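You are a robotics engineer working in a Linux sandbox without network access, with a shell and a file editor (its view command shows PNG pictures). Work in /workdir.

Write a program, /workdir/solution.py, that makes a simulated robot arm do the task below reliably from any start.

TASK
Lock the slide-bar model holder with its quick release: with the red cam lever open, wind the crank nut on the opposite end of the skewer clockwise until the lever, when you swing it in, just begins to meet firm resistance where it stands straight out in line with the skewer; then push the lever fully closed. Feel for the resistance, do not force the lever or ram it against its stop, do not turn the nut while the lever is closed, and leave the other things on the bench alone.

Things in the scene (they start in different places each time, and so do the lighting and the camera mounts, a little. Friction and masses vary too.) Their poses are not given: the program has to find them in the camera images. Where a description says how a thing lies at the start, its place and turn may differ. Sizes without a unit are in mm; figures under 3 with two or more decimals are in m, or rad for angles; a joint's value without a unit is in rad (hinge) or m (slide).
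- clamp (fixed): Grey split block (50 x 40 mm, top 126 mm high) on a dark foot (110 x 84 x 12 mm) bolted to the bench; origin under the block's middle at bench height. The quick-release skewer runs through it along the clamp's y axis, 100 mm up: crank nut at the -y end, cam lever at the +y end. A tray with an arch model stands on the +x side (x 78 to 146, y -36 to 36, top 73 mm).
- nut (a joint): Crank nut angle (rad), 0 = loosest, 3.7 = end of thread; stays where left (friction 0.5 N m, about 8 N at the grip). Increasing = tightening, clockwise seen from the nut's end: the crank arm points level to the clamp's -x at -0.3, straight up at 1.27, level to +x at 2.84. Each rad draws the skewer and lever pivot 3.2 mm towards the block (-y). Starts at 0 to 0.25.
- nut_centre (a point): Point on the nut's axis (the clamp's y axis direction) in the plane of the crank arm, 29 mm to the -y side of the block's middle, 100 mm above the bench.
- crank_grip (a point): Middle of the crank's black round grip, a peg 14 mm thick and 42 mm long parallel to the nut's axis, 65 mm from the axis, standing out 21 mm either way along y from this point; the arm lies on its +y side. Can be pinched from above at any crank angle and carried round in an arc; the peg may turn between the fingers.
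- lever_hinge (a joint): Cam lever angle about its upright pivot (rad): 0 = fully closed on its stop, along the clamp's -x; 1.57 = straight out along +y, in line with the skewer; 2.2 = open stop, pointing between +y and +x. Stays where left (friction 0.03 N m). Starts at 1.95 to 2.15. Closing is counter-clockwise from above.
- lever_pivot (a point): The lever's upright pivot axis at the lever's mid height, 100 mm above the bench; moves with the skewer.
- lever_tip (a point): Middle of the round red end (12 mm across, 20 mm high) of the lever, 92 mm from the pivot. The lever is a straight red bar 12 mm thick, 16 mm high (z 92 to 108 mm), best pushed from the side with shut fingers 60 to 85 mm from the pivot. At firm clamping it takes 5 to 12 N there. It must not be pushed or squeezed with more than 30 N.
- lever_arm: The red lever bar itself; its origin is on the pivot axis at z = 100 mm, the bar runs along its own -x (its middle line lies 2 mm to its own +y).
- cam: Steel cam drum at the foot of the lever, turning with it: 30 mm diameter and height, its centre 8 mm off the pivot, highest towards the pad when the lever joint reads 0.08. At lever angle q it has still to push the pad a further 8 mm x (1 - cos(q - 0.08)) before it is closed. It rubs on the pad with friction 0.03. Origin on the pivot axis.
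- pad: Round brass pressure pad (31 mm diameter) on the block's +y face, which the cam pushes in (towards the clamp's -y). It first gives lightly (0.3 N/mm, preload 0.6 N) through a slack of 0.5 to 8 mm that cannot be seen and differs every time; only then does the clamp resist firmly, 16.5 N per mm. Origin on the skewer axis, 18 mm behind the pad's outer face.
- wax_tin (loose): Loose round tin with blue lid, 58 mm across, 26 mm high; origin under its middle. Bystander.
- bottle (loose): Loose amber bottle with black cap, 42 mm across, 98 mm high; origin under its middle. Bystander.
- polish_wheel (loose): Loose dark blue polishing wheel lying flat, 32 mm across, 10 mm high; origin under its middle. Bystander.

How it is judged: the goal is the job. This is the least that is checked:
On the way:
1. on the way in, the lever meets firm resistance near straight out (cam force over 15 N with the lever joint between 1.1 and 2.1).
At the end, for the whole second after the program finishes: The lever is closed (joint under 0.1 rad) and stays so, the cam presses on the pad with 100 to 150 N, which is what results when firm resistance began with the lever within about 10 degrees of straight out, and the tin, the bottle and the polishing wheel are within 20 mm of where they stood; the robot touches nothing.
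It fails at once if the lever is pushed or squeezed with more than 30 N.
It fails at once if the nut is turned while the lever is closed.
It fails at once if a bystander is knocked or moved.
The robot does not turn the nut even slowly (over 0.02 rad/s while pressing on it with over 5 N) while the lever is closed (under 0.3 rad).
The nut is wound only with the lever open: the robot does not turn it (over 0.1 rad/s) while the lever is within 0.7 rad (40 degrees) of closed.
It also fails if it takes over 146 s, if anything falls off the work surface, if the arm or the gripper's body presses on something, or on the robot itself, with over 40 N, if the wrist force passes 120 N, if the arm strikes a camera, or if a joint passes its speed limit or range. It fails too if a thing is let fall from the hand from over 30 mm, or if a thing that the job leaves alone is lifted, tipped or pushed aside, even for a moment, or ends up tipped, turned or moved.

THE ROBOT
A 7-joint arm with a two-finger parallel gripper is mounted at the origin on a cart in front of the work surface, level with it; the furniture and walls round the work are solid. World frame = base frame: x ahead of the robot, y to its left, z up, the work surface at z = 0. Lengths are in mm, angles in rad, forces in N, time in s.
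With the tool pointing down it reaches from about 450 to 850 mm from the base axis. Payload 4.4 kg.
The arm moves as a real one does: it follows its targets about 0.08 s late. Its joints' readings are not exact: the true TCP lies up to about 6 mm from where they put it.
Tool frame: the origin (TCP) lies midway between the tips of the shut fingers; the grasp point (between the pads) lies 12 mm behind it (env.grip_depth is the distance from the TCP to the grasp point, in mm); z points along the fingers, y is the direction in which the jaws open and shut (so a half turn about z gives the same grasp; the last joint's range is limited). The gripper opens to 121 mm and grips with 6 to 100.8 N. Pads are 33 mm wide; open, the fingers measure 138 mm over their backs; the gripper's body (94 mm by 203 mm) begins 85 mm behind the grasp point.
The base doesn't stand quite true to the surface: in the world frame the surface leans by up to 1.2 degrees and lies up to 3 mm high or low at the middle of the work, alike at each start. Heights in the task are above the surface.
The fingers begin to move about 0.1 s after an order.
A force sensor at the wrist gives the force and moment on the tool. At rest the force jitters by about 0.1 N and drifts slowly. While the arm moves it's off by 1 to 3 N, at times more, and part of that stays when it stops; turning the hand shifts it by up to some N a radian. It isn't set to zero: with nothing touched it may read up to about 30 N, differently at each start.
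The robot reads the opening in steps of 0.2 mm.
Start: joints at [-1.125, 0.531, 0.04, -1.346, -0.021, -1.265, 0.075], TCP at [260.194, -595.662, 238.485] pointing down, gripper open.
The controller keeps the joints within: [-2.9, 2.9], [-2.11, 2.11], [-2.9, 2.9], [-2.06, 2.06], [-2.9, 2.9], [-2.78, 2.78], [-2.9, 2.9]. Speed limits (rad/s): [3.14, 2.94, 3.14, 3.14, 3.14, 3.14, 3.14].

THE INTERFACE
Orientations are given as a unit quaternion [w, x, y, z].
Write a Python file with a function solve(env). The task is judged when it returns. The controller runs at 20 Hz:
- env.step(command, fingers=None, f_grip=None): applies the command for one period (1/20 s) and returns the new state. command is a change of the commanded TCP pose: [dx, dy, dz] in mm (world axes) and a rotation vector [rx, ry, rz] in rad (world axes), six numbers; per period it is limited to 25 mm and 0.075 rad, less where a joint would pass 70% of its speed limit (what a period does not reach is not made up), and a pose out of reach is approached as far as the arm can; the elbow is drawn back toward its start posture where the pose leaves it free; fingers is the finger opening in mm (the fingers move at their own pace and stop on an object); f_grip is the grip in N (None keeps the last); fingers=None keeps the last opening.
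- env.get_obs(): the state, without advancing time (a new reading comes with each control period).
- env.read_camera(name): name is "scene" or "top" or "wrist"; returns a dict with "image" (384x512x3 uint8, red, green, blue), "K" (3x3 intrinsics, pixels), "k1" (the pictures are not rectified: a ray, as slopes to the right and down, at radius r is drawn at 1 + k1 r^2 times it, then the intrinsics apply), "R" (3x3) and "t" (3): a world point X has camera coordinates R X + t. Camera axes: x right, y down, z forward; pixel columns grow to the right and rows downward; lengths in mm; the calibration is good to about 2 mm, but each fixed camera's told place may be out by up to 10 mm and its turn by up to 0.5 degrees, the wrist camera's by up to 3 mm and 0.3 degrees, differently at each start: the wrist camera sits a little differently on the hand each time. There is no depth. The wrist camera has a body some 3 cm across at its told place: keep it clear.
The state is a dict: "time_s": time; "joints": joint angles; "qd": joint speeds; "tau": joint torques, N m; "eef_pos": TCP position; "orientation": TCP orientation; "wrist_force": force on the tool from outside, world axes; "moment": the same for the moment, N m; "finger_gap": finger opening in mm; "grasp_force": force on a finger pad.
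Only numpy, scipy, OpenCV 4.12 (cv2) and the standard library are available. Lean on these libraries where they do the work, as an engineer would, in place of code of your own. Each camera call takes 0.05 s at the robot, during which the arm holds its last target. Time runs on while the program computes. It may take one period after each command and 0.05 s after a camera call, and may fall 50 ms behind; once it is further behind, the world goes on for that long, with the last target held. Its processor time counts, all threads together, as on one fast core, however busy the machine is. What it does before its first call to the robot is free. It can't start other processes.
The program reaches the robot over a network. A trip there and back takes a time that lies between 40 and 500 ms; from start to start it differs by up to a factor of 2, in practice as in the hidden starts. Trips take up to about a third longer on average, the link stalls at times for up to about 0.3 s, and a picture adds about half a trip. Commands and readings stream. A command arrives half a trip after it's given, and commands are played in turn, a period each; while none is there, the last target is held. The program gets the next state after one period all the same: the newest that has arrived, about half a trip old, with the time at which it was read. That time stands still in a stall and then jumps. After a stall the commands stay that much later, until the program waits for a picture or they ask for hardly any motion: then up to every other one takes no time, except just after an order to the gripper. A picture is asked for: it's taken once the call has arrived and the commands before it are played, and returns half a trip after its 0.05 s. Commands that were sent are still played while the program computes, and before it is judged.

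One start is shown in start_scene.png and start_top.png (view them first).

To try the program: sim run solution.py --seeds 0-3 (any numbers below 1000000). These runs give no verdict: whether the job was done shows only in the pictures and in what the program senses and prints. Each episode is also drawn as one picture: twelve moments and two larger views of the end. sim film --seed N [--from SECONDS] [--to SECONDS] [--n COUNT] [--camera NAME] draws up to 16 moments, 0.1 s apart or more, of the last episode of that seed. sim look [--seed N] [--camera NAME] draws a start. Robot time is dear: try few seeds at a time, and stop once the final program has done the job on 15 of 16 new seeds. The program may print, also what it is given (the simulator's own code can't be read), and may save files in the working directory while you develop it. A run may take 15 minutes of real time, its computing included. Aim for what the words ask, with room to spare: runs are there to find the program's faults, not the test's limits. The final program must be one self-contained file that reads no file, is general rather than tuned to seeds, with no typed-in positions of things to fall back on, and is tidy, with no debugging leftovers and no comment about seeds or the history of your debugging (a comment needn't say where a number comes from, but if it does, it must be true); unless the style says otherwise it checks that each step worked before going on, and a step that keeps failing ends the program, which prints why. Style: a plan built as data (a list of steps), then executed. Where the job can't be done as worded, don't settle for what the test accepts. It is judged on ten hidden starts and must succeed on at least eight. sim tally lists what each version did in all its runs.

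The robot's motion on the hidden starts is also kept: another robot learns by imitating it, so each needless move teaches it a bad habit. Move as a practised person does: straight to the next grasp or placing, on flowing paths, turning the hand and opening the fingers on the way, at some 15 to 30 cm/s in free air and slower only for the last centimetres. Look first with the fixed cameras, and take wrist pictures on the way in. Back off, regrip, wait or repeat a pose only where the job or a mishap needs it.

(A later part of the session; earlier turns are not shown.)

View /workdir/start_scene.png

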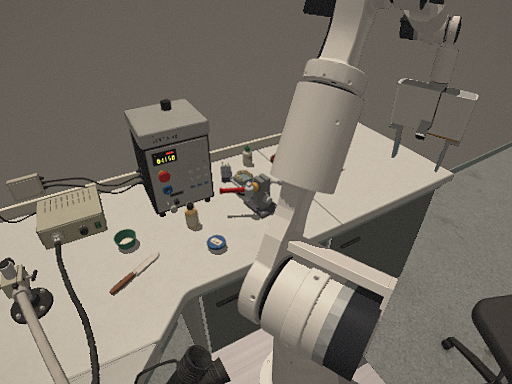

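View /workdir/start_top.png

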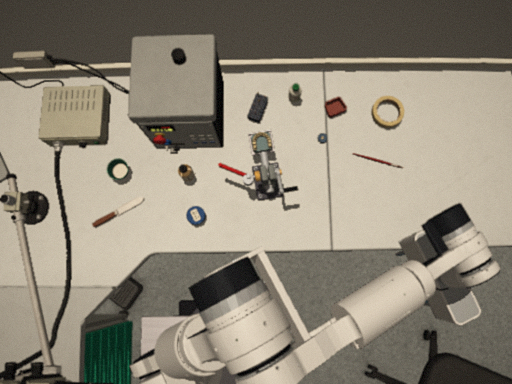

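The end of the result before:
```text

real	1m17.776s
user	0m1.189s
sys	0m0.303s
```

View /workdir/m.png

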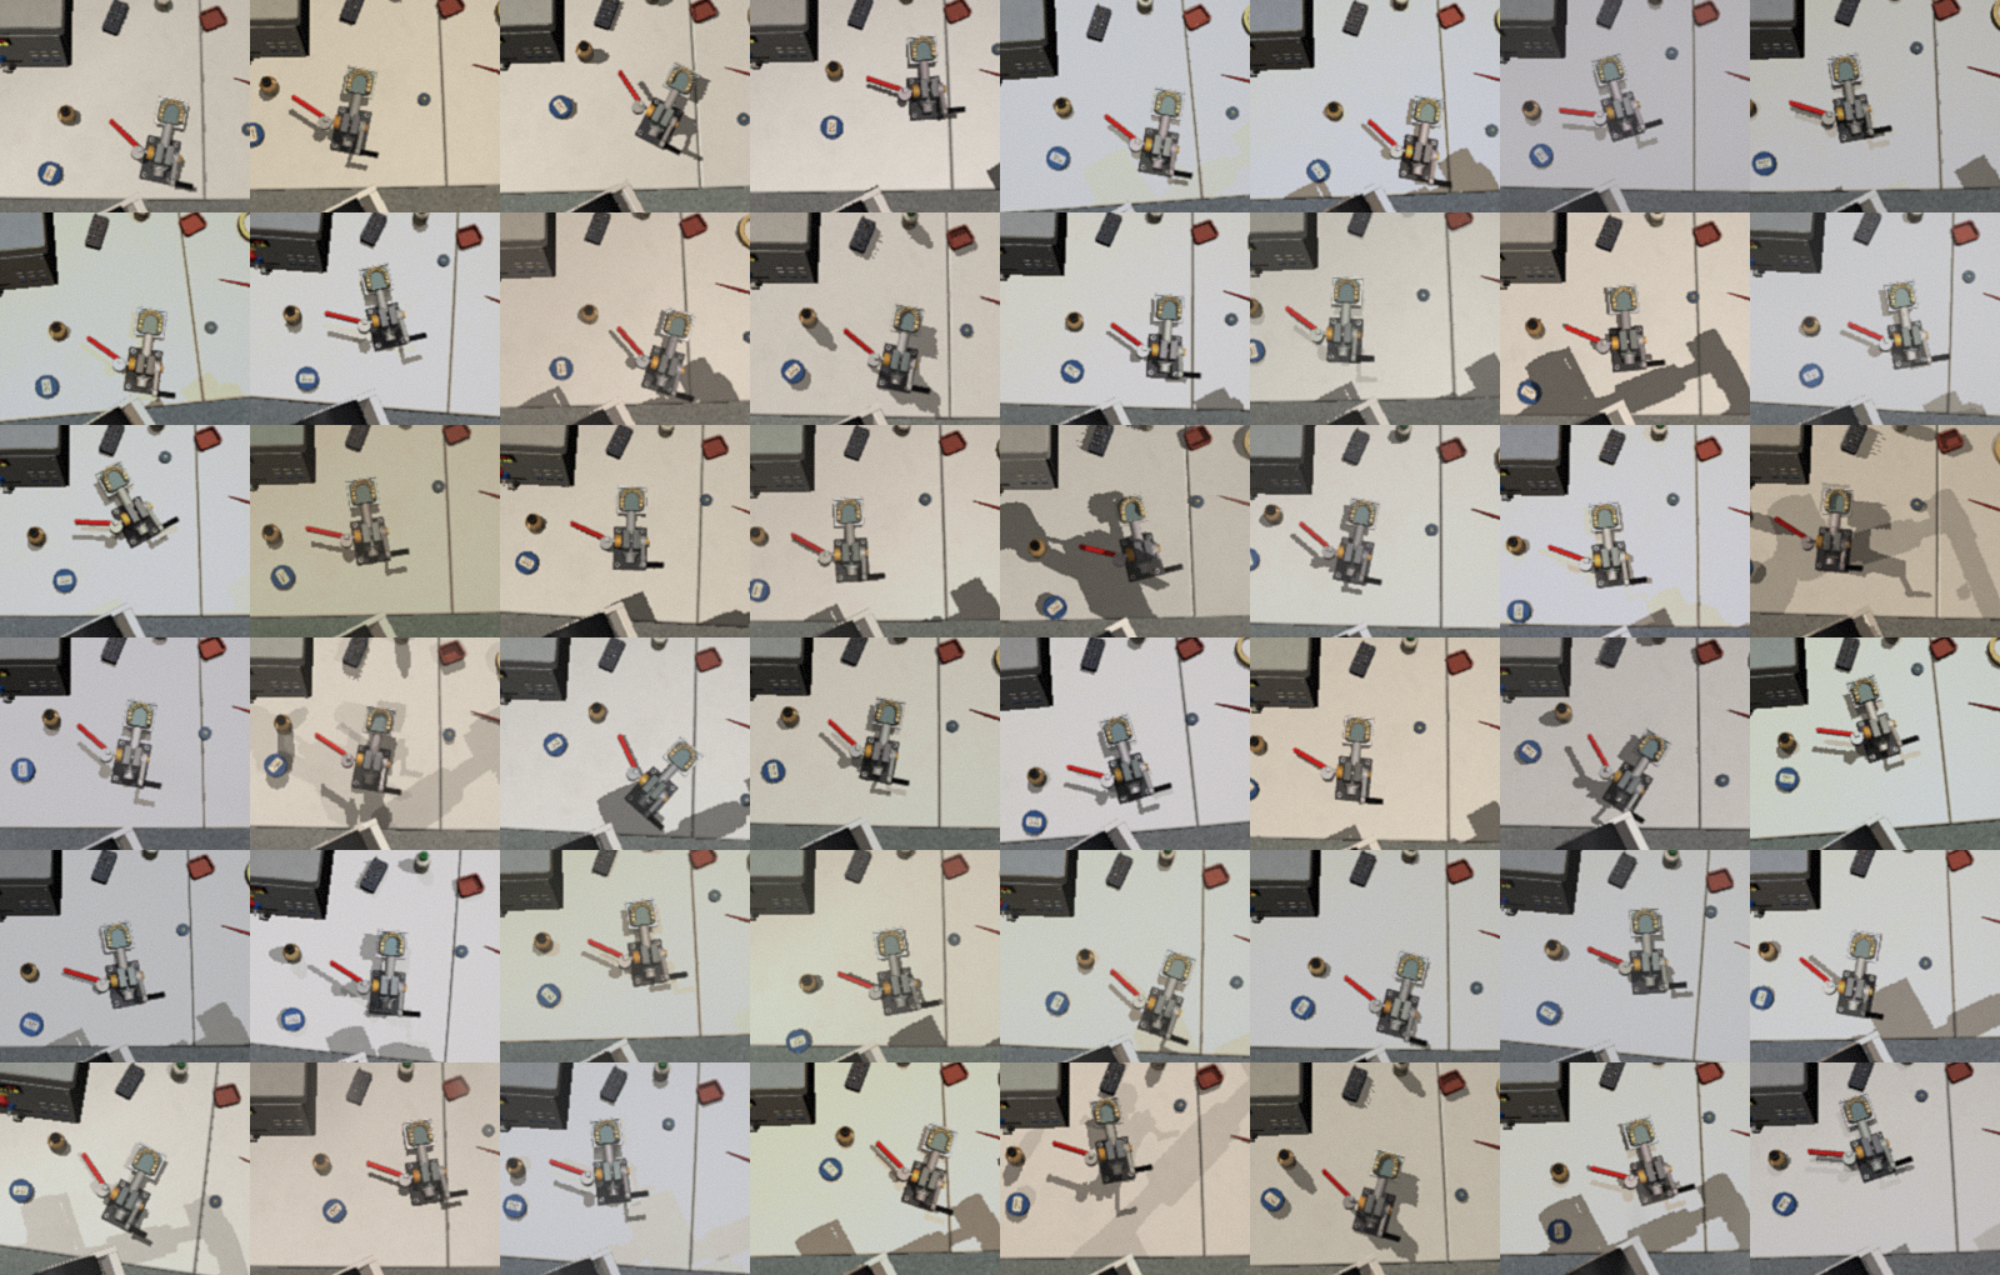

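```bash
cd /workdir; cat > vis.py <<'E'
import cv2
import numpy as np
from scipy.ndimage import map_coordinates
from scipy.optimize import least_squares
from scipy.spatial.transform import Rotation as Rot

# ---------------------------------------------------------------- the holder
AXIS_Z = 100.0              # height of the skewer
CRANK_R = 65.0
CRANK_LEVEL = -0.3          # nut angle at which the crank points along -x
PEG_Y = -55.0
PITCH = 3.2                 # skewer travel per rad of the nut
PIVOT_Y = 56.0              # lever pivot with the nut at 0
PAD_Y = 38.0                # outer face of the pad at rest
CAM_R, CAM_THROW, CAM_TOP = 15.0, 8.0, 0.08
BAR_SIDE, BAR_HALF = 2.0, 6.0

# A holder state is a vector: place, turn, lean, nut angle, lever angle.
X, Y, Z, YAW, ROLL, TILT, NUT, LEVER = range(8)


class Failure(Exception):
    """A step did not work; the text says why."""


def turn(axis, angle):
    c, s = np.cos(angle), np.sin(angle)
    return np.array({"x": [[1, 0, 0], [0, c, -s], [0, s, c]],
                     "y": [[c, 0, s], [0, 1, 0], [-s, 0, c]],
                     "z": [[c, -s, 0], [s, c, 0], [0, 0, 1]]}[axis])


def frames(state):
    """World rotation and origin of each rigid body of the holder."""
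    R = turn("x", state[ROLL]) @ turn("y", state[TILT]) @ turn("z", state[YAW])
    axis = state[:3] + R[:, 2] * AXIS_Z
    pivot_y = PIVOT_Y - PITCH * state[NUT]
    cam_y = pivot_y - CAM_R - CAM_THROW * np.cos(state[LEVER] - CAM_TOP)
    return {"clamp": (R, state[:3]),
            "crank": (R @ turn("y", state[NUT] - CRANK_LEVEL), axis),
            "lever": (R @ turn("z", -state[LEVER]), axis + R[:, 1] * pivot_y),
            "pad": (R, axis + R[:, 1] * min(PAD_Y, cam_y))}


def box(xs, ys, zs):
    return np.array([(x, y, z) for x in xs for y in ys for z in zs], float)


def drum(axis, centre, radius, span):
    """Rim points of a cylinder; centre gives the two other coordinates."""
    a = np.linspace(0, 2 * np.pi, 24, endpoint=False)
    ring = np.c_[np.cos(a), np.sin(a)] * radius + centre
    return np.vstack([np.insert(ring, "xyz".index(axis), end, axis=1) for end in span])


# Convex parts as (body, colour, points). Those without a colour only hide others.
HOLDER_PARTS = [
    ("clamp", "dark", box((-55, 55), (-42, 42), (0, 12))),
    ("clamp", None, box((-25, 25), (-20, 20), (12, 126))),
    ("clamp", None, drum("x", (0, 62), 15, (-48, 80))),
    ("clamp", None, box((78, 146), (-36, 36), (50, 73))),
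    ("crank", None, drum("y", (0, 0), 14, (-34, -20))),
    ("crank", None, box((-73, 0), (-34, -24), (-7, 7))),
    ("crank", "brass", drum("y", (0, 0), 8.5, (-40, -34))),
    ("crank", "black", drum("y", (-CRANK_R, 0), 7, (PEG_Y - 21, PEG_Y + 21))),
    ("pad", "brass", drum("y", (0, 0), 15.5, (-18, 0))),
    ("lever", None, drum("z", (0.6, -CAM_THROW), CAM_R, (-15, 15))),
    ("lever", None, box((-13, 0), (-6, 8), (-10, 10))),
    ("lever", "red", np.vstack([drum("x", (BAR_SIDE, z), BAR_HALF, (-90, -10)) for z in (-2, 2)])),
    ("lever", "red", drum("z", (-92, BAR_SIDE), 6, (-10, 10))),
]


def hand_parts(gap):
    """The hand in the tool frame, as the wrist camera sees it."""
    parts = [("hand", None, box((-47, 47), (-101, 101), (-130, -96))),
             ("hand", None, box((-22, 22), (-gap / 2 - 60, gap / 2 + 60), (-96, -72)))]
    for side in (-1, 1):
        face = side * gap / 2
        tip = box((-11, 11), (face, face + side * 9), (0,))
        root = box((-17, 17), (face, face + side * 19), (-72,))
        parts.append(("hand", None, np.vstack([tip, root])))
    return parts


class Picture:
    """One calibrated picture and its colour maps."""

    def __init__(self, shot):
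        self.R, self.t, self.k1 = shot["R"], shot["t"], shot["k1"]
        self.focal, self.centre = np.diag(shot["K"])[:2], shot["K"][:2, 2]
        self.eye = -self.R.T @ self.t
        rgb = cv2.GaussianBlur(shot["image"].astype(np.float32), (0, 0), 0.6)
        pixels = rgb[::4, ::4].reshape(-1, 3)
        level = pixels.mean(1)
        bench = np.median(pixels[level > np.percentile(level, 70)], axis=0)
        r, g, b = cv2.split(rgb * (bench.mean() / bench))
        grey = (r + g + b) / 3
        # Edges are sought in maps that are linear in the pixel values, so blur does not shift them;
        # regions are scored by ratios, which shadows hardly change.
        self.edge_map = {"red": r - g - 0.75 * (g - b), "brass": g - b, "blue": b - r, "dark": -grey, "black": -grey}
        self.likeness = {"red": np.clip(self.edge_map["red"] / (r + 20) / 0.45, 0, 1),
                         "brass": np.clip((g - b) / (g + 20) / 0.4, 0, 1),
                         "dark": np.clip((90 - grey) / 50, 0, 1),
                         "black": np.clip((50 - grey) / 30, 0, 1)}
        self.shape = grey.shape

    def project(self, points):
        p = points @ self.R.T + self.t
        s = p[:, :2] / p[:, 2:]
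        r2 = np.minimum((s ** 2).sum(1, keepdims=True), 2.0)
        return s * (1 + self.k1 * r2) * self.focal + self.centre

    def on_level(self, pixels, z):
        """The points at height z that are seen at these pixels."""
        drawn = (pixels - self.centre) / self.focal
        s = drawn
        for _ in range(6):
            s = drawn / (1 + self.k1 * (s ** 2).sum(1, keepdims=True))
        rays = np.c_[s, np.ones(len(s))] @ self.R
        return self.eye + rays * (z - self.eye[2]) / rays[:, 2:]


def outlines(pic, parts, bodies):
    """Paint the parts, the highest last. Returns the picture of part numbers and each part's rim."""
    world = [points @ bodies[body][0].T + bodies[body][1] for body, _, points in parts]
    labels = np.full(pic.shape, -1, np.int16)
    rims = {}
    for i in np.argsort([w[:, 2].max() for w in world]):
        uv = pic.project(world[i])
        rims[i] = cv2.convexHull(uv.astype(np.float32), returnPoints=False).ravel()
        cv2.fillConvexPoly(labels, np.round(uv[rims[i]] * 16).astype(np.int32), int(i), shift=4)
    return labels, rims, world


def find_edges(pic, parts, bodies, reach):
    """Pair points on the visible rims of the coloured parts with the nearest colour edges."""
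    labels, rims, world = outlines(pic, parts, bodies)
    height = np.array([w[:, 2].max() for w in world] + [-np.inf])
    colours = np.array([colour for _, colour, _ in parts] + [None])
    steps = np.arange(-reach - 0.5, reach + 0.75, 0.5)
    found, sought = [], 0
    for i, (body, colour, points) in enumerate(parts):
        if colour is None:
            continue
        ring = np.r_[rims[i], rims[i][0]]
        corners = pic.project(world[i][ring])
        sides = np.diff(corners, axis=0)
        length = np.r_[0, np.cumsum(np.linalg.norm(sides, axis=1))]
        at = np.arange(0.5, length[-1], max(1.5, length[-1] / 90))
        local = np.stack([np.interp(at, length, c) for c in points[ring].T], axis=1)
        uv = pic.project(local @ bodies[body][0].T + bodies[body][1])
        normal = sides[np.searchsorted(length, at) - 1][:, ::-1] * (1, -1)
        normal /= np.linalg.norm(normal, axis=1, keepdims=True)
        keep = np.all((uv > reach + 2) & (uv < np.array(pic.shape[::-1]) - reach - 3), axis=1)
        for offset in (-1.0, 2.5):
            other = map_coordinates(labels, (uv + offset * normal).T[::-1], order=0, cval=-1)
            keep &= (other == i) | ((height[other] < height[i]) & ((colours[other] != colour) | (offset < 0)))
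        if not keep.any():
            continue
        local, uv, normal = local[keep], uv[keep], normal[keep]
        line = uv[:, None] + steps[None, :, None] * normal[:, None]
        profile = map_coordinates(pic.edge_map[colour], [line[..., 1], line[..., 0]], order=1)
        fall = profile[:, :-2] - profile[:, 2:]
        if colour in ("dark", "black"):
            fall = fall * 40 / (10 - profile[:, 1:-1])
        k = np.argmax(fall, axis=1)
        good = (k > 0) & (k < fall.shape[1] - 1) & (fall.max(1) > 5)
        sought += len(k)
        rows, k = np.flatnonzero(good), k[good]
        raw = profile[:, :-2] - profile[:, 2:]
        near = np.clip(k[:, None] + np.arange(-2, 3), 0, raw.shape[1] - 1)
        weight = np.maximum(raw[rows[:, None], near], 1e-3) ** 2
        shift = (steps[1:-1][near] * weight).sum(1) / weight.sum(1)
        found.append((body, colour, local[rows], uv[rows] + shift[:, None] * normal[rows], normal[rows]))
    return found, sought


def fit_edges(pic, parts, bodies_of, guess, spread, reaches):
    """Adjust a state until the parts' rims lie on the picture's edges; spread says how far to trust the guess.
    Returns the state and the share of the visible rims that agrees with the picture."""
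    def misfit(step, edges):
        bodies = bodies_of(guess + step * spread)
        return np.concatenate([((pic.project(local @ bodies[body][0].T + bodies[body][1]) - uv) * normal).sum(1)
                               for body, _, local, uv, normal in edges])

    step = np.zeros(len(guess))
    for reach in reaches:
        edges, sought = find_edges(pic, parts, bodies_of(guess + step * spread), reach)
        if not edges:
            return guess, 0.0
        weight = 0.5 / np.sqrt(1 + (misfit(step, edges) / (0.35 * reach)) ** 2)
        step = least_squares(lambda s: np.r_[misfit(s, edges) * weight, s], step, method="lm", max_nfev=2 * len(step) + 3).x
    return guess + step * spread, np.sum(np.abs(misfit(step, edges)) < 1.0) / sought


def slide_to_fit(pic, parts, bodies, reach):
    """The level shift in mm, of up to reach pixels, that best lays the coloured parts on their colours."""
    labels = outlines(pic, parts, bodies)[0]
    score = 0.0
    for colour, likeness in pic.likeness.items():
        mask = np.isin(labels, [i for i, part in enumerate(parts) if part[1] == colour]).astype(np.uint8)
        if mask.sum() < 20:
            continue
        halo = cv2.dilate(mask, np.ones((7, 7), np.uint8)) * ((labels < 0) | (colour != "dark")) * (1 - mask)
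        u, v, w, h = cv2.boundingRect(halo | mask)
        kernel = (mask / mask.sum() - 0.5 * halo / max(halo.sum(), 1)).astype(np.float32)[v:v + h, u:u + w]
        area = np.pad(likeness, reach)[v:v + h + 2 * reach, u:u + w + 2 * reach]
        score = score + cv2.matchTemplate(area, kernel, cv2.TM_CCORR)
    _, best, _, at = cv2.minMaxLoc(score)
    middle = bodies["crank"][1]
    return pic.on_level(pic.project(middle[None]) + np.array(at) - reach, middle[2])[0] - middle, best


def locate_from_above(pic):
    """Find the holder in a fixed camera's picture, starting from each red bar of the lever's size."""
    count, blobs = cv2.connectedComponents((pic.likeness["red"] > 0.6).astype(np.uint8))
    candidates = []
    for i in np.flatnonzero(np.bincount(blobs.ravel())[1:] > 25) + 1:
        points = pic.on_level(np.argwhere(blobs == i)[:, ::-1], AXIS_Z)[:, :2]
        middle = points.mean(0)
        variance, directions = np.linalg.eigh(np.cov(points.T))
        width, length = np.sqrt(12 * variance)
        if not (55 < length < 115 and width < 25):
            continue
        for out in (directions[:, 1], -directions[:, 1]):
            for lever in (1.98, 2.12):
                state = np.array([0, 0, 0, np.arctan2(out[1], out[0]) - np.pi + lever, 0, 0, 0.12, lever])
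                R, pivot = frames(state)["lever"]
                state[:2] = middle - (pivot + R @ (-56, BAR_SIDE, 0))[:2]
                shift, score = slide_to_fit(pic, HOLDER_PARTS, frames(state), 4)
                state[:3] += shift
                candidates.append((score, state))
    if not candidates:
        raise Failure("no red lever in the top picture")
    state = max(candidates, key=lambda c: c[0])[1]
    state[LEVER], state[YAW] = state[LEVER], state[YAW]
    return fit_edges(pic, HOLDER_PARTS, frames, state, np.array([10, 10, 1, 0.1, 0.005, 0.005, 0.05, 0.1]), (3, 2, 2, 2))
E
cat > tv.py <<'E'
from vis import *
import pickle,time,glob
np.set_printoptions(precision=3,suppress=True,linewidth=160)
def draw(shot,pic,parts,bodies,s=3,edges=True):
    im=cv2.resize(shot['image'][:,:,::-1],None,fx=s,fy=s,interpolation=cv2.INTER_CUBIC)
    im=(255*(im/255)**.7).astype(np.uint8)
    lab,rims,world=outlines(pic,parts,bodies)
    for i in rims:
        uv=(pic.project(world[i][rims[i]])+.5)*s-.5
        cv2.polylines(im,[np.round(uv*16).astype(np.int32)],True,(0,255,0) if parts[i][1] else (255,200,0),1,cv2.LINE_AA,4)
    if edges:
      for b,c,l,uv,n in find_edges(pic,parts,bodies,2)[0]:
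        for p in (uv+.5)*s-.5: cv2.circle(im,tuple(np.round(p).astype(int)),1,(255,0,255),-1)
    return im
def hand(shot):
    o=shot['obs']; return {'hand':(Rot.from_quat(o['orientation'],scalar_first=True).as_matrix(),o['eef_pos'])}
if __name__=='__main__':
    L,P=pickle.load(open('d/e1.pkl','rb'))
    t=time.time();pic=Picture(P[0]);s0,q=locate_from_above(pic);print(s0,q,time.time()-t)
    ims=[]
    for sh in P[2:]:
        t=time.time();pic=Picture(sh);H=hand(sh);parts=HOLDER_PARTS+hand_parts(sh['obs']['finger_gap']);B=lambda s:{**frames(s),**H}
        s=s0.copy();d,sc=slide_to_fit(pic,parts,B(s),35);s[:3]+=d
        s,q=fit_edges(pic,parts,B,s,np.array([10,10,6,.05,.012,.012,.08,.08]),(6,4,3,2,2));print(d,round(sc,2),s,round(q,2),round(time.time()-t,3))
        ims.append(draw(sh,pic,parts,B(s))[:950,200:1350])
    cv2.imwrite('m.png',np.vstack([np.hstack([ims[0],ims[2]]),np.hstack([ims[3],ims[5]])]))
E
python3 tv.py
```

View /workdir/m.png

```text
[ 439.805 -312.52    -0.028   -0.221   -0.      -0.001    0.108    2.12 ] 0.9923076923076923 0.08732175827026367
[-0. -0.  0.] 1.42 [ 439.788 -312.91     0.263   -0.208   -0.007   -0.005    0.084    2.12 ] 0.94 0.034
[-1.27  -0.787  0.   ] 2.82 [ 441.144 -313.977   -0.19    -0.197   -0.004   -0.017    0.046    2.094] 0.97 0.045
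[-0.83   0.193  0.   ] 2.82 [ 440.941 -313.587    0.943   -0.194   -0.005   -0.018    0.045    2.119] 0.95 0.045
[-0.  0.  0.] 2.31 [ 440.618 -312.683   -2.287   -0.196   -0.002   -0.015    0.034    2.12 ] 0.99 0.038
[-2.624 -0.265  0.   ] 2.73 [ 438.964 -313.721    1.112   -0.203   -0.002   -0.011    0.085    2.1  ] 0.82 0.054
[-6.615 -1.504  0.   ] 1.48 [ 437.986 -315.503   -0.569   -0.198   -0.001   -0.001    0.106    2.104] 0.79 0.033
[ 1.263 -0.516  0.   ] 2.35 [ 442.498 -313.75    -4.085   -0.196   -0.001   -0.006    0.065    2.12 ] 0.99 0.037
```

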